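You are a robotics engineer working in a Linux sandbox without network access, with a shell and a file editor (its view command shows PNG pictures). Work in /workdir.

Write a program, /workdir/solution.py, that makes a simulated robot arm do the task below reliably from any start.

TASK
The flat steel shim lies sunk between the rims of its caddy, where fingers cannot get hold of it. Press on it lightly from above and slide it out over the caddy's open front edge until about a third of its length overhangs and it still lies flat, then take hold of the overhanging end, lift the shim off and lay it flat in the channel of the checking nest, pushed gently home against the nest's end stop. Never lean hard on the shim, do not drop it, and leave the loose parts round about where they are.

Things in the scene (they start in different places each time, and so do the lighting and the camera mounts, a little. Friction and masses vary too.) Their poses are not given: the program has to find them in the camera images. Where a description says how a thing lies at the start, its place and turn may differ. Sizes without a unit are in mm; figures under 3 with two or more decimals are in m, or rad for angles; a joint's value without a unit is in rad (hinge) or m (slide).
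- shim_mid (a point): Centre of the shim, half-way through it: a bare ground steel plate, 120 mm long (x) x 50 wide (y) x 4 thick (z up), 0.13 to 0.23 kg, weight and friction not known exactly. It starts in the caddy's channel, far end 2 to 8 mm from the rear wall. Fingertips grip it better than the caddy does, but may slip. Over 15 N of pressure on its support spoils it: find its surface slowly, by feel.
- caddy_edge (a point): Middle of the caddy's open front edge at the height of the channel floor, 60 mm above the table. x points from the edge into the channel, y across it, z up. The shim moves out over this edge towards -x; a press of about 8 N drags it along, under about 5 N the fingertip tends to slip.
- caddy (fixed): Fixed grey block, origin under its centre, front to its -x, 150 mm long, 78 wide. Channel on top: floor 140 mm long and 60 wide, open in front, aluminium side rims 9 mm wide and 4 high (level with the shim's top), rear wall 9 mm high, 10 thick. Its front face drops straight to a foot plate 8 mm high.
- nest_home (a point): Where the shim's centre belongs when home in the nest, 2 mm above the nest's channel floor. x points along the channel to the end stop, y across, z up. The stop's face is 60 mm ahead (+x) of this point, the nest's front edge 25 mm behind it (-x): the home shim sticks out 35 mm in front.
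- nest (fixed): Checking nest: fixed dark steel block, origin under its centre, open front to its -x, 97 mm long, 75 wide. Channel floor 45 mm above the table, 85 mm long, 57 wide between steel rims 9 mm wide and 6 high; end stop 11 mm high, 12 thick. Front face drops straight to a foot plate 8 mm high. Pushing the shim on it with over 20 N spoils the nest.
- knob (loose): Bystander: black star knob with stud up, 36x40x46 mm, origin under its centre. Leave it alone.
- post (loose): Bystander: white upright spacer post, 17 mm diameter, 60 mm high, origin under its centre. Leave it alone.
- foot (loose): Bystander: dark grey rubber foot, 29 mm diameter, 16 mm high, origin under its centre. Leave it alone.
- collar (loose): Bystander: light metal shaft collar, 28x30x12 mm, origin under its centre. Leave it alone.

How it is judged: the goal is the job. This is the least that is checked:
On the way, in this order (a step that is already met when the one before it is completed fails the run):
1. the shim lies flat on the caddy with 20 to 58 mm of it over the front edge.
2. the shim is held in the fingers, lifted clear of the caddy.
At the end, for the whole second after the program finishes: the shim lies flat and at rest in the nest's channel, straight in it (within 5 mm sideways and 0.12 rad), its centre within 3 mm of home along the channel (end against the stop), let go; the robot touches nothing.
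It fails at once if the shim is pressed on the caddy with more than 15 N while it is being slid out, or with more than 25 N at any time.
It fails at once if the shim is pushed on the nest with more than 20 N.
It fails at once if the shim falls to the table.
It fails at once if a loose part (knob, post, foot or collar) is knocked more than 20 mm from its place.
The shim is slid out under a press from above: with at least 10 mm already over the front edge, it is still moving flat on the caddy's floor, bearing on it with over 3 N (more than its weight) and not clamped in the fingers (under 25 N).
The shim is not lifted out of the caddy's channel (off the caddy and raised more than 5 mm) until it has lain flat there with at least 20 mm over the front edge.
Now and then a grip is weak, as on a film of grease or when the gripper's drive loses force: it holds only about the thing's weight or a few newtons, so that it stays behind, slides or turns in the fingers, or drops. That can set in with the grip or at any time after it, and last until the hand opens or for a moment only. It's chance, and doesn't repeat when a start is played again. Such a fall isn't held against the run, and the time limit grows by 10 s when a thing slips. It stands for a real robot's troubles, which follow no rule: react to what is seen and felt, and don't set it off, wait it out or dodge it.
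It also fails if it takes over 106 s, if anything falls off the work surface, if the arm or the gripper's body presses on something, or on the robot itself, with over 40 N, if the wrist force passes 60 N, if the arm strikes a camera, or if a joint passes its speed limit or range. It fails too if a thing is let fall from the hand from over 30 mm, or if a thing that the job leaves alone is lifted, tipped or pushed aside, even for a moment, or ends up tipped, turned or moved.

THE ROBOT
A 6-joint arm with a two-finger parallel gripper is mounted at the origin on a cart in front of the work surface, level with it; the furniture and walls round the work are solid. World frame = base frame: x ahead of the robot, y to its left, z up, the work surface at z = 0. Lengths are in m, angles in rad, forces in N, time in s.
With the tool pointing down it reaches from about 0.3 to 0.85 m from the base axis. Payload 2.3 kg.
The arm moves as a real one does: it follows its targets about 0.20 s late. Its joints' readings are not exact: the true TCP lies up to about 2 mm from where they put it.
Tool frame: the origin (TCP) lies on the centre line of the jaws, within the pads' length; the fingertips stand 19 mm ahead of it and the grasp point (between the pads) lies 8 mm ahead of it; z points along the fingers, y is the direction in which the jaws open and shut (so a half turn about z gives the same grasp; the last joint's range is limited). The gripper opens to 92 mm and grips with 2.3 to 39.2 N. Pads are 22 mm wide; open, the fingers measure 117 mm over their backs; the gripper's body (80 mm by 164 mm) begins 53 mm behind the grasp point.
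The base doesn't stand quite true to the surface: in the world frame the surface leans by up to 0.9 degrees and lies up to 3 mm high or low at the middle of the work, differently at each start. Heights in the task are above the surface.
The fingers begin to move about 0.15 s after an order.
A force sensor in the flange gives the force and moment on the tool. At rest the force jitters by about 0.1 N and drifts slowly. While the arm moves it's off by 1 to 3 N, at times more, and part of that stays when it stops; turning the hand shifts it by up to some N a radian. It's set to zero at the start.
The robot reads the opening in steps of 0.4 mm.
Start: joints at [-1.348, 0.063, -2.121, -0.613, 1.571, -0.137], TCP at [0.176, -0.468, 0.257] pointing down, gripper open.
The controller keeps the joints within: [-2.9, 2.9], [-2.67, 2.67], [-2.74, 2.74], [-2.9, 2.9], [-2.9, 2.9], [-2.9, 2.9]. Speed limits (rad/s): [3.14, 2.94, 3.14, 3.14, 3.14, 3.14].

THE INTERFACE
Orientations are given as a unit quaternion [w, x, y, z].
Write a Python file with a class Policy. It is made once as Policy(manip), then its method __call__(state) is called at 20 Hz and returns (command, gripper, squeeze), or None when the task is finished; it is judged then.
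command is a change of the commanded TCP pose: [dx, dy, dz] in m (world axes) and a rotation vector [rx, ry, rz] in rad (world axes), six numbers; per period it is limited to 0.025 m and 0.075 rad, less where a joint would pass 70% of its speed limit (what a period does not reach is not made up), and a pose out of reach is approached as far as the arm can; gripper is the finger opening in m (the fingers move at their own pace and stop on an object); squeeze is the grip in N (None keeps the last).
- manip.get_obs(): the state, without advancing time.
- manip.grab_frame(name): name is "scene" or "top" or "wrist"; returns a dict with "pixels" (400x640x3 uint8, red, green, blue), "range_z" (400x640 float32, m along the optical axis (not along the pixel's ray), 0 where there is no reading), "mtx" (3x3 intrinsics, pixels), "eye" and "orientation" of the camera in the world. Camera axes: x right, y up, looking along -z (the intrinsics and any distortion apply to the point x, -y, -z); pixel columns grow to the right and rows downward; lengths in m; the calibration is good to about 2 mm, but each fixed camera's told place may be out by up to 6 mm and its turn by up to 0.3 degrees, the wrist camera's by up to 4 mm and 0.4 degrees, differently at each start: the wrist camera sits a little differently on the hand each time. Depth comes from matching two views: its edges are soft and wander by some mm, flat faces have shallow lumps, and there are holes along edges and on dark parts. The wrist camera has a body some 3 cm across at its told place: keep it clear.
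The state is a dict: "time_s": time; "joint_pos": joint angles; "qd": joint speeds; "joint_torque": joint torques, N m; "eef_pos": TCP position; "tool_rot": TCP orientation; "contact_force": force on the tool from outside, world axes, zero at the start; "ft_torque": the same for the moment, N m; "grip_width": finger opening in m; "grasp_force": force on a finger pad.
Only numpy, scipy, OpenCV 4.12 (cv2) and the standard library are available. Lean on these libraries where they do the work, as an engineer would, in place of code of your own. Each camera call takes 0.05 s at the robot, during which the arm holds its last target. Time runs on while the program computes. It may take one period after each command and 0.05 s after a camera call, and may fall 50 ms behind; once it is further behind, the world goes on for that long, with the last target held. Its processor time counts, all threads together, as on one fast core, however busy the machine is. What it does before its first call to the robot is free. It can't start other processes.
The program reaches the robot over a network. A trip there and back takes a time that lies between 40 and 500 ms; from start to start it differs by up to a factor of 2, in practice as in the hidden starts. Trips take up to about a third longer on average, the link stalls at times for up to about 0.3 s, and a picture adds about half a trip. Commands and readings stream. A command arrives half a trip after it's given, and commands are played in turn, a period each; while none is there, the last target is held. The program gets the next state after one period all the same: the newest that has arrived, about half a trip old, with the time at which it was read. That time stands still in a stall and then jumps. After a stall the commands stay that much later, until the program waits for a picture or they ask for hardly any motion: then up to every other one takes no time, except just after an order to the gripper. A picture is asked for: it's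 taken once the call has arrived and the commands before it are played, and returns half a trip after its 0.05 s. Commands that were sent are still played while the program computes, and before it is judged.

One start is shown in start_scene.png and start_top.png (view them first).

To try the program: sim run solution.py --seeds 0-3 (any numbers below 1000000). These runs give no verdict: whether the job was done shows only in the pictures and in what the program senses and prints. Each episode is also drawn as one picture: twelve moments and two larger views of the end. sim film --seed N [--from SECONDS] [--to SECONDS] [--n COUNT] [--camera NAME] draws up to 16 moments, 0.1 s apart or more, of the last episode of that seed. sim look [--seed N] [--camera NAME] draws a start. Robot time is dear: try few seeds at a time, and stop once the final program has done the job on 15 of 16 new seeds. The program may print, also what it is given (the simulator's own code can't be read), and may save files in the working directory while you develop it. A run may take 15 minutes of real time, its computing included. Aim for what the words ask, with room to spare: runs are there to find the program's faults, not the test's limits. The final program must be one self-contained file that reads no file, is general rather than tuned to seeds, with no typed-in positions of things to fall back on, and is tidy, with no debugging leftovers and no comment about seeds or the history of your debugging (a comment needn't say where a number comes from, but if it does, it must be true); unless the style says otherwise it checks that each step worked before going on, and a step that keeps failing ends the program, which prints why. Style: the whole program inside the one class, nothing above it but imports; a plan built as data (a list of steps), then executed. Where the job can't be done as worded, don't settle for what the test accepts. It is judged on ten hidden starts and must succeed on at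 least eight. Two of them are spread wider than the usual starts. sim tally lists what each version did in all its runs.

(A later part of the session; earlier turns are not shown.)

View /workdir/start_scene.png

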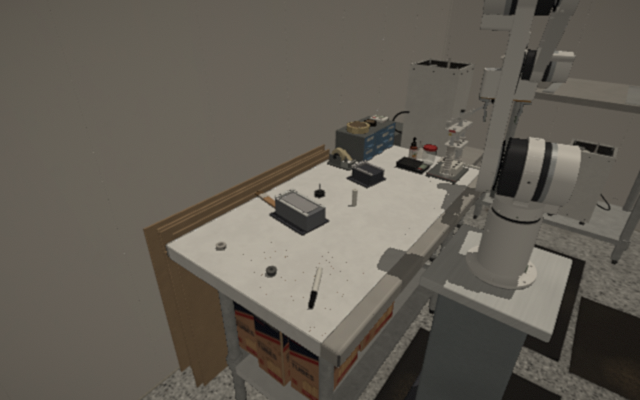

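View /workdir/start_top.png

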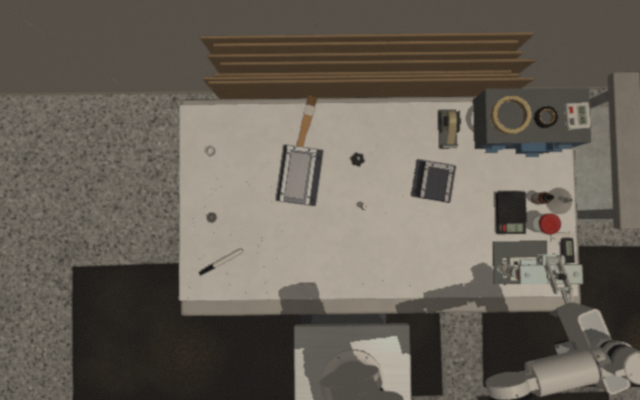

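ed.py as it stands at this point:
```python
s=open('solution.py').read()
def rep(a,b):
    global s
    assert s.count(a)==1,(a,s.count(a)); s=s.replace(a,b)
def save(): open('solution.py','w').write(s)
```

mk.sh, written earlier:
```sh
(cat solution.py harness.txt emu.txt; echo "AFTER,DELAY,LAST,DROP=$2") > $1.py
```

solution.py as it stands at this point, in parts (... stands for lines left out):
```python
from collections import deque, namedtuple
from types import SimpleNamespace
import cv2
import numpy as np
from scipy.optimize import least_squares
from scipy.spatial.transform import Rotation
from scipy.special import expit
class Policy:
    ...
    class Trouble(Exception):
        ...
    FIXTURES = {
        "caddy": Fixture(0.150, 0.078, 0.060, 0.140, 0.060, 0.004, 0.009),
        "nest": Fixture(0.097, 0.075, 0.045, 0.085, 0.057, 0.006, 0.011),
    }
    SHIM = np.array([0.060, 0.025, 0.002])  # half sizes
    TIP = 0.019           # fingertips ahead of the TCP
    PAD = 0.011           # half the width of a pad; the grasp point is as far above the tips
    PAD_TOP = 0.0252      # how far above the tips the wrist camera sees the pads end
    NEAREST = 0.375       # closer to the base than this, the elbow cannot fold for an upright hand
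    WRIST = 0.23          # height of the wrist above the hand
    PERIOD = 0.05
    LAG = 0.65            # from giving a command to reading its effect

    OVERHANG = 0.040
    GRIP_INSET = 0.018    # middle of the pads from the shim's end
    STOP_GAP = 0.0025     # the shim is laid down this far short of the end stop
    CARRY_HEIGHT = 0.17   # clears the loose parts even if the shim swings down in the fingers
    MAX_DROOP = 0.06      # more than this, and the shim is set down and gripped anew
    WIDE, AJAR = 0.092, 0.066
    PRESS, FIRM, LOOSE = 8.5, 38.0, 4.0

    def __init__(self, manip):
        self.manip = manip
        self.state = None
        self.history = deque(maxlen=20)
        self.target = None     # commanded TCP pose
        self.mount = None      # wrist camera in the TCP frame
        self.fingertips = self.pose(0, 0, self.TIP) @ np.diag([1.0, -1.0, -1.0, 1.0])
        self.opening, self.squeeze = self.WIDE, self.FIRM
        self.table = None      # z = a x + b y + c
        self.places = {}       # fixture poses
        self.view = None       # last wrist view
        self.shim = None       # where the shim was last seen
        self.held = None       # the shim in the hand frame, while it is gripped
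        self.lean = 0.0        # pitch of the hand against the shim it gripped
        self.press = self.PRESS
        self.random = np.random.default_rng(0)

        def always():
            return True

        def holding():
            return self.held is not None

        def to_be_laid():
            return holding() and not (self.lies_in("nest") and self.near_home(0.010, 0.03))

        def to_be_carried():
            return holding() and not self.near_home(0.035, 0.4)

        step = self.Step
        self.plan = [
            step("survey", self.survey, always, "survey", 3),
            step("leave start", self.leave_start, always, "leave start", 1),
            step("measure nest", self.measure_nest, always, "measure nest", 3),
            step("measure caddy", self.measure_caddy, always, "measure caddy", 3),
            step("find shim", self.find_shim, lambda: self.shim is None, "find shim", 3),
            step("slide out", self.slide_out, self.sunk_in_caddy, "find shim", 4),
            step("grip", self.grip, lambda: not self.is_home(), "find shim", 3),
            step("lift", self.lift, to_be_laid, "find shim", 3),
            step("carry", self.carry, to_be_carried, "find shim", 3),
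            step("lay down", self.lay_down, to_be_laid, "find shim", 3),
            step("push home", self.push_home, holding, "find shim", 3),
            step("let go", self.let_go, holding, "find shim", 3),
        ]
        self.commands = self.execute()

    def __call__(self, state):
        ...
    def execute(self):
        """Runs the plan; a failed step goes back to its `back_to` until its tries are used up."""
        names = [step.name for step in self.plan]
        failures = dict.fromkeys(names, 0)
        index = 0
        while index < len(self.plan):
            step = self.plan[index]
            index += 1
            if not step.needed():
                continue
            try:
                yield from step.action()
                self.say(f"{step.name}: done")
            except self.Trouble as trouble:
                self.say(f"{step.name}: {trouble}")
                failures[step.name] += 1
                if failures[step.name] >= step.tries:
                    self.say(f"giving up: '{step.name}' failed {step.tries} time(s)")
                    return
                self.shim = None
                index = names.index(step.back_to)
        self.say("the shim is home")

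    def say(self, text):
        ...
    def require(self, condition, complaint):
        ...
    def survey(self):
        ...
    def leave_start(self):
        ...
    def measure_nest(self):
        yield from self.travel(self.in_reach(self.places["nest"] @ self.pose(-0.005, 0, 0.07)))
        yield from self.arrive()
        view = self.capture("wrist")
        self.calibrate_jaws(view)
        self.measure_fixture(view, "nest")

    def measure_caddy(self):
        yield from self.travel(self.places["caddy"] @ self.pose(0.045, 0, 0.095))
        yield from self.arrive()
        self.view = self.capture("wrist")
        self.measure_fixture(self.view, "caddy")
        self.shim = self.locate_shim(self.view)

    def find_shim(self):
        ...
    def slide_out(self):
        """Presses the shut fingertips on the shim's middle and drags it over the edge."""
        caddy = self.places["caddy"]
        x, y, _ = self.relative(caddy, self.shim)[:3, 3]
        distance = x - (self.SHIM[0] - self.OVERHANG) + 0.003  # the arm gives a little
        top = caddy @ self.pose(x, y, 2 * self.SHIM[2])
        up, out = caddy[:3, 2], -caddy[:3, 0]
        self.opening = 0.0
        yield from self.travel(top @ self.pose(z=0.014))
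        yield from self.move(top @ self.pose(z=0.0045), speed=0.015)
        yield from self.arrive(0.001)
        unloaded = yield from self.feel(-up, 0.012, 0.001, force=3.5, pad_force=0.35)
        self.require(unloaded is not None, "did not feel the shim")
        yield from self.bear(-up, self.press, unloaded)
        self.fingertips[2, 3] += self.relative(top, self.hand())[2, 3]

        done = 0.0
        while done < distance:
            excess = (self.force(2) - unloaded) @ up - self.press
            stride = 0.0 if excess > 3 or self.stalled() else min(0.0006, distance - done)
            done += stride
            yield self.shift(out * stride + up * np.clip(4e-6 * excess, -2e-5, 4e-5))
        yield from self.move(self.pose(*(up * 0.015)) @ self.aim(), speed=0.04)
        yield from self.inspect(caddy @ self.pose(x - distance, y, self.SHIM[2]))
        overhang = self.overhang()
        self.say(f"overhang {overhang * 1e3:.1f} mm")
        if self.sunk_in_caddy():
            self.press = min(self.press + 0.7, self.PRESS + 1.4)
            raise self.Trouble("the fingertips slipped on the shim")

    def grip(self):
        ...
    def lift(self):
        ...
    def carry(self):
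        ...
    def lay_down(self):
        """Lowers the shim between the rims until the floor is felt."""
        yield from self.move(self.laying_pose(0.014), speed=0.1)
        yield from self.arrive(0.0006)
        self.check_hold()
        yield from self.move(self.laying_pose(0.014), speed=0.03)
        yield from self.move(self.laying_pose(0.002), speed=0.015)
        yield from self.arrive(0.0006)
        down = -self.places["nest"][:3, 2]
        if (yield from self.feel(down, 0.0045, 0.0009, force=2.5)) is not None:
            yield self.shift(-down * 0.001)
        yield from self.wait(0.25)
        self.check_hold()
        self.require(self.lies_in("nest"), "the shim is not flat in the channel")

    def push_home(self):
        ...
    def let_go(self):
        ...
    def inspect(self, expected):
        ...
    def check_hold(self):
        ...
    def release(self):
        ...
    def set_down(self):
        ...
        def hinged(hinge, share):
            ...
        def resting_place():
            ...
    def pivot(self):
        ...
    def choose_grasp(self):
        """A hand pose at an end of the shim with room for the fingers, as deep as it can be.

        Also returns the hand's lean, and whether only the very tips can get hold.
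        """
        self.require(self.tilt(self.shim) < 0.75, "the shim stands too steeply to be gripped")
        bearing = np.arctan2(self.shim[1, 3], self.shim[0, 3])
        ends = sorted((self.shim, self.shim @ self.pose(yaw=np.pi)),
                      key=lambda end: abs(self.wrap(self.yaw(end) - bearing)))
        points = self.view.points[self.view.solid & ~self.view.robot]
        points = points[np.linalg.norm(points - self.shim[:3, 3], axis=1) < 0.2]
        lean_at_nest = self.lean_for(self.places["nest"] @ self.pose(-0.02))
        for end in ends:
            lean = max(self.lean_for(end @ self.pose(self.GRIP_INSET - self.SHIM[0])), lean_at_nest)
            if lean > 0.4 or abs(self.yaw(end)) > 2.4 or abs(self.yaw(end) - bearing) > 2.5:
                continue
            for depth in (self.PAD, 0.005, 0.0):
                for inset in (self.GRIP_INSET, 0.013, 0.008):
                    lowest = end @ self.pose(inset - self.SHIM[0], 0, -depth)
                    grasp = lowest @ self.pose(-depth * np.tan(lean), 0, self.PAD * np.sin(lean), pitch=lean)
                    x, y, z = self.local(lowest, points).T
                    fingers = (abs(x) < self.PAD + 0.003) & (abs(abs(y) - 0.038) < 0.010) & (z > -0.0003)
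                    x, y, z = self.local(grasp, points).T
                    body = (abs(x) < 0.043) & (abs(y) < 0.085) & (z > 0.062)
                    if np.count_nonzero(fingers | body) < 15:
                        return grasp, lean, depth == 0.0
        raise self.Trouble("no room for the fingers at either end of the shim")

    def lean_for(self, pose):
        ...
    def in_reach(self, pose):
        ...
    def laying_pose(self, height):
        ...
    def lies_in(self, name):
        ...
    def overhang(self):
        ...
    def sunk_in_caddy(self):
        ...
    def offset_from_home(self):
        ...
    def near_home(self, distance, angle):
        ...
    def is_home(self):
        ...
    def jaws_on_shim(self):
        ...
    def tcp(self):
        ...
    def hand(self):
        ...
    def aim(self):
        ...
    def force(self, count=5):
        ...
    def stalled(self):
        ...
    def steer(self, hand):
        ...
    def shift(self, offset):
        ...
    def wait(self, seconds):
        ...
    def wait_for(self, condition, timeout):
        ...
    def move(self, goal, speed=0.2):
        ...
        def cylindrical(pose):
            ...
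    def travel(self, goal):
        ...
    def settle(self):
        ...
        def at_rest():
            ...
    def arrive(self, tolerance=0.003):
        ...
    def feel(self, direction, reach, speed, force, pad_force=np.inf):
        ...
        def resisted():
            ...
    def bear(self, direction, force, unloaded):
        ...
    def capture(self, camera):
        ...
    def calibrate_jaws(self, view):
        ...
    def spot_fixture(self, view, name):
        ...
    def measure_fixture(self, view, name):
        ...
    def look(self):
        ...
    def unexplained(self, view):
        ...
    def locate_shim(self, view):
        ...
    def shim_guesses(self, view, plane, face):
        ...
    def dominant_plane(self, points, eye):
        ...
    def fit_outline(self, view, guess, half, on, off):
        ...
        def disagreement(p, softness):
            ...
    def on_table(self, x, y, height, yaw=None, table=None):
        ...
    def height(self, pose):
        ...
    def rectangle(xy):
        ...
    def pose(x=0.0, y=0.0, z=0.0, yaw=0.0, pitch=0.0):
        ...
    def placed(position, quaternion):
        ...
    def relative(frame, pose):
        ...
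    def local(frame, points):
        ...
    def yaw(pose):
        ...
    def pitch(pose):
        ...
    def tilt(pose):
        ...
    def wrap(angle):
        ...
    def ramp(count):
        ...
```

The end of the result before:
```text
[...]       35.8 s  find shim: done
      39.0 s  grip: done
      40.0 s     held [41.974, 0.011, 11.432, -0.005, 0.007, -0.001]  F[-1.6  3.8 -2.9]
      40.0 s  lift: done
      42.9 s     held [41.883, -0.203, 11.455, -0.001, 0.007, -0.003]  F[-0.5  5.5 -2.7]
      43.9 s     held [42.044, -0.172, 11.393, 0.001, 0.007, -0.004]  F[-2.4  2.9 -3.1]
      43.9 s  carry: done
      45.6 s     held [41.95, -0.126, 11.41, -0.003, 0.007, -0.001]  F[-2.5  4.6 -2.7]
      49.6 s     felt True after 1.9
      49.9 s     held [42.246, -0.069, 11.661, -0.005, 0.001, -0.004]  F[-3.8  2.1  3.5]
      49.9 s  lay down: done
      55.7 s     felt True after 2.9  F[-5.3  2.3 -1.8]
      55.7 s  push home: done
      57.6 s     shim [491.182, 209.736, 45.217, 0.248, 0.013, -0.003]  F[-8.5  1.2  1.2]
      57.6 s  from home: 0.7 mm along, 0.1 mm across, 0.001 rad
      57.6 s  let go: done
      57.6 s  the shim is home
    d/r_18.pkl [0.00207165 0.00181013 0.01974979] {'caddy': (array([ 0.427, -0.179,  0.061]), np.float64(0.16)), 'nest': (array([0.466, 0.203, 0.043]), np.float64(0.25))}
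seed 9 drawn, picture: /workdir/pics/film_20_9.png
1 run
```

```bash
cd /workdir; python3 - <<'E'
import ed; from ed import rep
rep("0.092, 0.066","0.092, 0.060")
rep("(abs(abs(y) - 0.038) < 0.010)","(abs(abs(y) - 0.0365) < 0.0085)")
rep("CARRY_HEIGHT = 0.17 ","CARRY_HEIGHT = 0.185")
rep("""self.laying_pose(0.014), speed=0.1)""","""self.laying_pose(0.02), speed=0.08)""")
rep("""        yield from self.move(self.laying_pose(0.014), speed=0.03)
        yield from self.move(self.laying_pose(0.002), speed=0.015)""","""        yield from self.move(self.laying_pose(0.02), speed=0.03)
        yield from self.move(self.laying_pose(0.002), speed=0.018)""")
rep("> 1.2:\n            heading","> 1.4:\n            heading")
rep("""        failures = dict.fromkeys(names, 0)
""","")
rep("""                failures[step.name] += 1
                if failures[step.name] >= step.tries:""","""                self.failures[step.name] += 1
                if self.failures[step.name] >= step.tries:""")
rep("""        self.commands = self.execute()""","""        self.failures = {step.name: 0 for step in self.plan}
        self.commands = self.execute()""")
rep("""        yield from self.travel(self.in_reach(self.places["nest"] @ self.pose(-0.005, 0, 0.07)))
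""","""        \"\"\"Measures the jaws and the nest with the wrist camera, from higher up on a retry.\"\"\"
        height = 0.07 + 0.04 * self.failures["measure nest"]
        yield from self.travel(self.in_reach(self.places["nest"] @ self.pose(-0.005, 0, height)))
""")
rep("""        yield from self.travel(self.places["caddy"] @ self.pose(0.045, 0, 0.095))
""","""        \"\"\"Measures the caddy and the shim in it, from higher up on a retry.\"\"\"
        height = 0.095 + 0.04 * self.failures["measure caddy"]
        yield from self.travel(self.in_reach(self.places["caddy"] @ self.pose(0.045, 0, height)))
""")
rep("""        self.press = self.PRESS
""","")
rep("""        yield from self.bear(-up, self.press, unloaded)""","""        press = self.PRESS + min(0.7 * self.failures["slide out"], 1.4)
        yield from self.bear(-up, press, unloaded)""")
rep("@ up - self.press","@ up - press")
rep("""        overhang = self.overhang()
        self.say(f"overhang {overhang * 1e3:.1f} mm")
        if self.sunk_in_caddy():
            self.press = min(self.press + 0.7, self.PRESS + 1.4)
            raise self.Trouble("the fingertips slipped on the shim")
""","""        self.say(f"overhang {self.overhang() * 1e3:.1f} mm")
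        self.require(self.lies_in("caddy"), "the shim no longer lies flat in the caddy")
        self.require(not self.sunk_in_caddy(), "the fingertips slipped on the shim")
""")
ed.save()
E
sh mk.sh eD "'lift: done',14,2,0"; sh mk.sh eE "'carry: done',30,9999,0"
(sim run eD.py --seeds 10; sim run eE.py --seeds 11) | grep -v "survey\|leave start\|measure.*done"
```

```text
seed 10: ran (65.69 s, 0.66 s of it while the program computed)
  peaks (forces smoothed over 0.04 s; joint_speed as a share of its limit): {'wrist_N': 8.53, 'joint_speed': 0.37}
  printed:
      16.8 s     felt True after 4.6
      25.5 s     shim [483.998, 78.564, 60.48, -0.21, 0.017, 0.005]  F[-3.5 -2.   8.2]
      25.5 s  overhang 40.6 mm
      25.5 s  slide out: done
      28.9 s  grip: done
      29.9 s     held [41.676, 0.213, 4.109, -0.002, 0.121, 0.001]
      29.9 s  lift: the shim has turned in the fingers
      30.9 s     held [41.742, 0.172, 3.924, 0.001, 0.124, 0.002]
      32.7 s     held [41.939, 0.266, 8.735, 0.005, 0.008, 0.002]
      35.0 s     shim [484.055, 76.916, 60.49, -0.207, 0.016, 0.007]
      35.0 s  find shim: done
      38.3 s  grip: done
      39.4 s     held [42.263, 0.186, 10.941, -0.007, 0.012, -0.004]
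      39.4 s  lift: done
      40.5 s     EMULATED FAULT
      42.0 s     held [33.119, 0.143, -17.826, 0.013, 0.666, 0.013]  F[ 0.  -5.8 -4. ]
      42.0 s  carry: the shim has turned in the fingers
      43.1 s     held [33.233, 0.278, -17.904, 0.004, 0.664, 0.006]
      45.5 s     held [33.229, 0.262, -17.897, 0.008, 0.665, 0.009]  F[ 0.9 -3.5 -3.2]
      49.4 s     held [43.858, 0.212, 7.472, -0.003, -0.0, 0.0]  F[-0.2 -2.9  4.1]
      51.8 s     shim [466.345, -228.885, 44.012, 0.208, 0.013, 0.014]
      51.8 s  find shim: done
      55.1 s  grip: done
      62.0 s     felt True after 3.7
      62.0 s  push home: done
      63.9 s     shim [470.563, -227.836, 43.899, 0.203, 0.015, 0.012]  F[-5.7 -3.   2.8]
      63.9 s  from home: 1.0 mm along, 0.7 mm across, -0.004 rad
      63.9 s  let go: done
      63.9 s  the shim is home
    d/r_19.pkl [-0.00034863 -0.00229131  0.02241741] {'caddy': (array([0.465, 0.081, 0.059]), np.float64(-0.21)), 'nest': (array([ 0.445, -0.234,  0.042]), np.float64(0.21))}
seed 10 drawn, picture: /workdir/pics/film_21_10.png
1 run
seed 11: ran (53.47 s, 0.55 s of it while the program computed)
  peaks (forces smoothed over 0.04 s; joint_speed as a share of its limit): {'wrist_N': 9.17, 'joint_speed': 0.36}
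  printed:
      15.5 s     felt True after 4.2
      23.8 s     shim [472.079, 99.863, 55.654, -0.269, -0.001, -0.011]  F[ 5.8 -0.5  8.4]
      23.8 s  overhang 41.0 mm
      23.8 s  slide out: done
      27.2 s  grip: done
      28.4 s     held [42.29, 0.093, 11.279, 0.004, 0.006, 0.002]
      28.4 s  lift: done
      31.0 s     held [42.119, 0.063, 11.295, -0.0, 0.007, 0.003]
      32.3 s     held [42.3, 0.218, 11.284, -0.003, 0.008, 0.001]
      32.3 s  carry: done
      34.2 s     EMULATED FAULT
      34.7 s     held [41.754, -0.115, 2.712, -0.0, 0.178, 0.003]
      34.7 s  lay down: the shim has turned in the fingers
      35.9 s     held [42.103, -0.139, 2.771, 0.003, 0.174, 0.001]
      37.8 s     held [42.632, 0.112, 10.514, -0.003, -0.007, 0.004]
      40.5 s     shim [392.523, -200.538, 41.553, -0.23, -0.001, -0.006]
      40.5 s  find shim: done
      43.9 s  grip: done
      49.6 s     felt True after 2.5
      49.6 s  push home: done
      51.6 s     shim [398.222, -201.82, 41.562, -0.228, -0.002, -0.009]  F[-3.7  2.   6.1]
      51.6 s  from home: -0.1 mm along, 0.4 mm across, 0.001 rad
      51.6 s  let go: done
      51.6 s  the shim is home
    d/r_20.pkl [-0.00131624  0.001417    0.02252548] {'caddy': (array([0.454, 0.105, 0.054]), np.float64(-0.29)), 'nest': (array([ 0.374, -0.197,  0.039]), np.float64(-0.23))}
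seed 11 drawn, picture: /workdir/pics/film_22_11.png
1 run
```

```bash
cd /workdir; (cat solution.py harness.txt; echo "    def lean_for(s,p): return 0.2") > eL.py; sim run eL.py --seeds 2 | grep -v "survey\|leave start\|measure.*done"; sed -n 1,330p solution.py; awk 'length>118' solution.py
```

View /workdir/pics/film_21_10.png

```text
seed 2: ran (51.82 s, 0.33 s of it while the program computed)
  peaks (forces smoothed over 0.04 s; joint_speed as a share of its limit): {'wrist_N': 9.1, 'joint_speed': 0.29}
  printed:
      17.1 s     felt True after 4.7
      25.4 s     shim [500.588, 189.223, 60.781, -0.249, 0.003, 0.006]  F[-3.6  0.8  8.7]
      25.4 s  overhang 41.5 mm
      25.4 s  slide out: done
      29.1 s  grip: done
      30.3 s     held [41.135, 0.256, 18.022, 0.004, -0.192, -0.002]
      30.3 s  lift: done
      32.6 s     held [41.13, 0.253, 18.033, 0.006, -0.191, -0.005]  F[ 0.   3.8 -2.7]
      33.9 s     held [41.085, 0.037, 17.977, 0.01, -0.191, -0.003]
      33.9 s  carry: done
      36.5 s     held [41.229, 0.25, 18.023, 0.004, -0.191, -0.003]
      41.7 s     felt True after 2.0
      42.0 s     held [41.261, 0.32, 18.406, 0.003, -0.2, -0.004]
      42.0 s  lay down: done
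      47.6 s     felt True after 2.7
      47.6 s  push home: done
      49.9 s     shim [519.098, -52.295, 43.263, -0.272, 0.004, 0.006]  F[-6.3  4.1  3.6]
      49.9 s  from home: 0.7 mm along, -0.1 mm across, 0.001 rad
      49.9 s  let go: done
      49.9 s  the shim is home
    d/r_21.pkl [-0.00095936  0.00087412  0.02077006] {'caddy': (array([0.482, 0.193, 0.059]), np.float64(-0.25)), 'nest': (array([ 0.494, -0.045,  0.041]), np.float64(-0.27))}
seed 2 drawn, picture: /workdir/pics/film_23_2.png
1 run
from collections import deque, namedtuple
from types import SimpleNamespace

import cv2
import numpy as np
from scipy.optimize import least_squares
from scipy.spatial.transform import Rotation
from scipy.special import expit


class Policy:
    """Slides the shim out of its caddy, grips its end and lays it home in the nest.

    Poses are 4x4 matrices in the world, lengths in m. The frames are:
      hand     between the fingertips, z up the fingers, x towards the wrist camera
      fixture  middle of the channel floor's front edge, x into the channel, z up
      shim     its centre, x along its length away from the hand, z up
    Steps are generators that yield one command a period and raise Trouble if their check fails.
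    """

    class Trouble(Exception):
        """A step did not have its effect."""

    Step = namedtuple("Step", "name action needed back_to tries")
    Fixture = namedtuple("Fixture", "length width floor channel_length channel_width rim wall")

    FIXTURES = {
        "caddy": Fixture(0.150, 0.078, 0.060, 0.140, 0.060, 0.004, 0.009),
        "nest": Fixture(0.097, 0.075, 0.045, 0.085, 0.057, 0.006, 0.011),
    }
    SHIM = np.array([0.060, 0.025, 0.002])  # half sizes
    TIP = 0.019           # fingertips ahead of the TCP
    PAD = 0.011           # half the width of a pad; the grasp point is as far above the tips
    PAD_TOP = 0.0252      # how far above the tips the wrist camera sees the pads end
    NEAREST = 0.375       # closer to the base than this, the elbow cannot fold for an upright hand
    WRIST = 0.23          # height of the wrist above the hand
    PERIOD = 0.05
    LAG = 0.65            # from giving a command to reading its effect

    OVERHANG = 0.040
    GRIP_INSET = 0.018    # middle of the pads from the shim's end
    STOP_GAP = 0.0025     # the shim is laid down this far short of the end stop
    CARRY_HEIGHT = 0.185  # clears the loose parts even if the shim swings down in the fingers
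    MAX_DROOP = 0.06      # more than this, and the shim is set down and gripped anew
    WIDE, AJAR = 0.092, 0.060
    PRESS, FIRM, LOOSE = 8.5, 38.0, 4.0

    def __init__(self, manip):
        self.manip = manip
        self.state = None
        self.history = deque(maxlen=20)
        self.target = None     # commanded TCP pose
        self.mount = None      # wrist camera in the TCP frame
        self.fingertips = self.pose(0, 0, self.TIP) @ np.diag([1.0, -1.0, -1.0, 1.0])
        self.opening, self.squeeze = self.WIDE, self.FIRM
        self.table = None      # z = a x + b y + c
        self.places = {}       # fixture poses
        self.view = None       # last wrist view
        self.shim = None       # where the shim was last seen
        self.held = None       # the shim in the hand frame, while it is gripped
        self.lean = 0.0        # pitch of the hand against the shim it gripped
        self.random = np.random.default_rng(0)

        def always():
            return True

        def holding():
            return self.held is not None

        def to_be_laid():
            return holding() and not (self.lies_in("nest") and self.near_home(0.010, 0.03))

        def to_be_carried():
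            return holding() and not self.near_home(0.035, 0.4)

        step = self.Step
        self.plan = [
            step("survey", self.survey, always, "survey", 3),
            step("leave start", self.leave_start, always, "leave start", 1),
            step("measure nest", self.measure_nest, always, "measure nest", 3),
            step("measure caddy", self.measure_caddy, always, "measure caddy", 3),
            step("find shim", self.find_shim, lambda: self.shim is None, "find shim", 3),
            step("slide out", self.slide_out, self.sunk_in_caddy, "find shim", 4),
            step("grip", self.grip, lambda: not self.is_home(), "find shim", 3),
            step("lift", self.lift, to_be_laid, "find shim", 3),
            step("carry", self.carry, to_be_carried, "find shim", 3),
            step("lay down", self.lay_down, to_be_laid, "find shim", 3),
            step("push home", self.push_home, holding, "find shim", 3),
            step("let go", self.let_go, holding, "find shim", 3),
        ]
        self.failures = {step.name: 0 for step in self.plan}
        self.commands = self.execute()

    def __call__(self, state):
        self.state = state
        self.history.append(state)
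        if self.target is None:
            self.target = self.tcp()
        command = next(self.commands, None)
        return None if command is None else (command, self.opening, self.squeeze)

    def execute(self):
        """Runs the plan; a failed step goes back to its `back_to` until its tries are used up."""
        names = [step.name for step in self.plan]
        index = 0
        while index < len(self.plan):
            step = self.plan[index]
            index += 1
            if not step.needed():
                continue
            try:
                yield from step.action()
                self.say(f"{step.name}: done")
            except self.Trouble as trouble:
                self.say(f"{step.name}: {trouble}")
                self.failures[step.name] += 1
                if self.failures[step.name] >= step.tries:
                    self.say(f"giving up: '{step.name}' failed {step.tries} time(s)")
                    return
                self.shim = None
                index = names.index(step.back_to)
        self.say("the shim is home")

    def say(self, text):
        print(f"{self.state['time_s']:6.1f} s  {text}")

    def require(self, condition, complaint):
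        if not condition:
            raise self.Trouble(complaint)

    # ------------------------------------------------------------------ steps

    def survey(self):
        """Finds both fixtures roughly, from the top camera."""
        yield from self.wait(self.PERIOD)
        view = self.capture("top")
        wrist = self.manip.grab_frame("wrist")
        self.mount = self.relative(self.tcp(), self.placed(wrist["eye"], wrist["orientation"]))
        self.table = view.table
        for name in self.FIXTURES:
            self.places[name] = self.spot_fixture(view, name)

    def leave_start(self):
        """Rises clear of the things on the bench, then swings round above the nest."""
        raised = self.pose(z=0.12) @ self.hand()
        yield from self.move(raised)
        self.require(np.linalg.norm(self.force()) < 18, "the hand is caught on something")
        above = self.in_reach(self.places["nest"])
        above[2, 3] = raised[2, 3] - 0.04
        yield from self.move(above, speed=0.3)

    def measure_nest(self):
        """Measures the jaws and the nest with the wrist camera, from higher up on a retry."""
        height = 0.07 + 0.04 * self.failures["measure nest"]
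        yield from self.travel(self.in_reach(self.places["nest"] @ self.pose(-0.005, 0, height)))
        yield from self.arrive()
        view = self.capture("wrist")
        self.calibrate_jaws(view)
        self.measure_fixture(view, "nest")

    def measure_caddy(self):
        """Measures the caddy and the shim in it, from higher up on a retry."""
        height = 0.095 + 0.04 * self.failures["measure caddy"]
        yield from self.travel(self.in_reach(self.places["caddy"] @ self.pose(0.045, 0, height)))
        yield from self.arrive()
        self.view = self.capture("wrist")
        self.measure_fixture(self.view, "caddy")
        self.shim = self.locate_shim(self.view)

    def find_shim(self):
        """Sets the shim down if it is still in the fingers, then looks for where it lies."""
        yield from self.settle()
        self.look()
        if self.held is not None:
            yield from self.set_down()
        elif self.shim is None:
            yield from self.wait(0.3)
            self.require(not self.jaws_on_shim(), "something is in the fingers but cannot be made out")
        last_seen = self.shim
        yield from self.release()
        here, caddy, nest = self.hand(), self.places["caddy"], self.places["nest"]
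        for spot in (here, (caddy + nest) / 2, caddy, nest):
            if last_seen is not None:
                break
            yield from self.travel(self.in_reach(self.on_table(*spot[:2, 3], height=0.22)))
            yield from self.arrive()
            self.look()
            last_seen = self.shim
        self.require(last_seen is not None, "the shim is nowhere to be seen")
        yield from self.inspect(last_seen)

    def slide_out(self):
        """Presses the shut fingertips on the shim's middle and drags it over the edge."""
        caddy = self.places["caddy"]
        x, y, _ = self.relative(caddy, self.shim)[:3, 3]
        distance = x - (self.SHIM[0] - self.OVERHANG) + 0.003  # the arm gives a little
        top = caddy @ self.pose(x, y, 2 * self.SHIM[2])
        up, out = caddy[:3, 2], -caddy[:3, 0]
        self.opening = 0.0
        yield from self.travel(top @ self.pose(z=0.014))
        yield from self.move(top @ self.pose(z=0.0045), speed=0.015)
        yield from self.arrive(0.001)
        unloaded = yield from self.feel(-up, 0.012, 0.001, force=3.5, pad_force=0.35)
        self.require(unloaded is not None, "did not feel the shim")
        press = self.PRESS + min(0.7 * self.failures["slide out"], 1.4)
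        yield from self.bear(-up, press, unloaded)
        self.fingertips[2, 3] += self.relative(top, self.hand())[2, 3]

        done = 0.0
        while done < distance:
            excess = (self.force(2) - unloaded) @ up - press
            stride = 0.0 if excess > 3 or self.stalled() else min(0.0006, distance - done)
            done += stride
            yield self.shift(out * stride + up * np.clip(4e-6 * excess, -2e-5, 4e-5))
        yield from self.move(self.pose(*(up * 0.015)) @ self.aim(), speed=0.04)
        yield from self.inspect(caddy @ self.pose(x - distance, y, self.SHIM[2]))
        self.say(f"overhang {self.overhang() * 1e3:.1f} mm")
        self.require(self.lies_in("caddy"), "the shim no longer lies flat in the caddy")
        self.require(not self.sunk_in_caddy(), "the fingertips slipped on the shim")

    def grip(self):
        """Takes the shim's end by its two edges."""
        grasp, self.lean, by_the_tips = self.choose_grasp()
        up = self.shim[:3, 2]
        self.opening, self.squeeze = self.AJAR, self.FIRM
        yield from self.travel(self.pose(*up * 0.025) @ grasp)
        yield from self.arrive()
        yield from self.move(self.pose(*up * (0.002 if by_the_tips else 0.0)) @ grasp, speed=0.04)
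        yield from self.arrive(0.001)
        if by_the_tips and (yield from self.feel(-up, 0.006, 0.0012, force=3.5, pad_force=0.35)) is not None:
            yield self.shift(up * 0.0013)
            yield from self.wait(0.25)
        self.opening = 0.0
        yield from self.wait_for(lambda: self.state["grasp_force"] > 0.8 * self.FIRM, 2.0)
        self.require(self.jaws_on_shim(), "the fingers did not close on the shim")
        self.require(self.state["grasp_force"] > 0.6 * self.FIRM, "the grip is weak")
        self.held = self.relative(grasp, self.shim)

    def lift(self):
        """Lifts a little and checks that the whole shim came along."""
        yield from self.move(self.pose(z=0.015) @ self.aim(), speed=0.04)
        yield from self.settle()
        self.check_hold()

    def carry(self):
        """Carries the shim over the loose parts and down towards the nest, checking on it."""
        for height in (self.CARRY_HEIGHT, 0.11):
            goal = self.laying_pose(0.0)
            goal[2, 3] += height - self.height(goal)
            yield from self.travel(goal)
            yield from self.wait(0.25)
            self.check_hold()

    def lay_down(self):
        """Lowers the shim between the rims until the floor is felt."""
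        yield from self.move(self.laying_pose(0.02), speed=0.08)
        yield from self.arrive(0.0006)
        self.check_hold()
        yield from self.move(self.laying_pose(0.02), speed=0.03)
        yield from self.move(self.laying_pose(0.002), speed=0.018)
        yield from self.arrive(0.0006)
        down = -self.places["nest"][:3, 2]
        if (yield from self.feel(down, 0.0045, 0.0009, force=2.5)) is not None:
            yield self.shift(-down * 0.001)
        yield from self.wait(0.25)
        self.check_hold()
        self.require(self.lies_in("nest"), "the shim is not flat in the channel")

    def push_home(self):
        """Slides the gripped shim along the channel until the stop is felt."""
        nest = self.places["nest"]
        yield from self.settle()
        gap = -self.offset_from_home()[0]
        if gap > self.STOP_GAP + 0.0015:
            yield from self.move(self.pose(*nest[:3, 0] * (gap - self.STOP_GAP)) @ self.aim(), 0.01)
            yield from self.settle()
            gap = self.STOP_GAP
        felt = yield from self.feel(nest[:3, 0], gap + 0.0035, 0.0006, force=3.5)
        self.require(felt is not None, "did not feel the end stop")

    def let_go(self):
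        """Opens the hand, withdraws and checks how the shim lies."""
        yield from self.release()
        yield from self.inspect(self.shim)
        along, across, turn = self.offset_from_home()
        self.say(f"from home: {along * 1e3:.1f} mm along, {across * 1e3:.1f} mm across, {turn:.3f} rad")
        self.require(self.is_home(), "the shim is not flat in the channel and against the stop")

    # ------------------------------------------------------- handling the shim

    def inspect(self, expected):
        """Looks at the shim from close by, with the open hand above its near end."""
        self.opening = self.AJAR
        x, y, z = expected[:3, 3]
        heading = self.yaw(expected)
        if abs(self.wrap(heading - np.arctan2(y, x))) > 1.4:
            heading = np.arctan2(y, x)
        height = max(self.height(expected) + 0.045, 0.10)
        above = self.on_table(x, y, height, heading) @ self.pose(-0.035)
        yield from self.travel(self.in_reach(above))
        yield from self.arrive()
        self.look()
        self.require(self.shim is not None, "the shim is not where it should be")

    def check_hold(self):
        before = self.held
        self.look()
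        self.require(self.held is not None, "the shim is no longer in the fingers")
        moved = self.relative(before, self.held)
        droop = self.tilt(self.pose(pitch=self.lean) @ self.held)
        self.require(droop < self.MAX_DROOP, "the shim has turned in the fingers")
        self.require(np.linalg.norm(moved[:3, 3]) < 0.008, "the shim has slid in the fingers")

    def release(self):
        """Opens the fingers and draws them up off the shim."""
        self.opening, self.squeeze, self.held = self.AJAR, self.FIRM, None
        yield from self.wait_for(lambda: self.state["grip_width"] > self.AJAR - 0.004, 2.0)
        yield from self.move(self.pose(z=0.025) @ self.aim(), speed=0.08)

    def set_down(self):
        """Lays a badly held shim in the nearer channel: far edge first, then swung down flat."""
        name = min(self.places, key=lambda n: np.linalg.norm(self.places[n][:3, 3] - self.hand()[:3, 3]))
        if self.lies_in(name):
            return
        place = self.places[name]
        far_edge = self.pose(self.SHIM[0], 0, -self.SHIM[2])
        attitude = self.pose(*-place[:3, 3]) @ place @ self.pose(pitch=self.lean)

        def hinged(hinge, share):
            """The hand pose with the far edge on the hinge and this share of the droop taken out."""
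```

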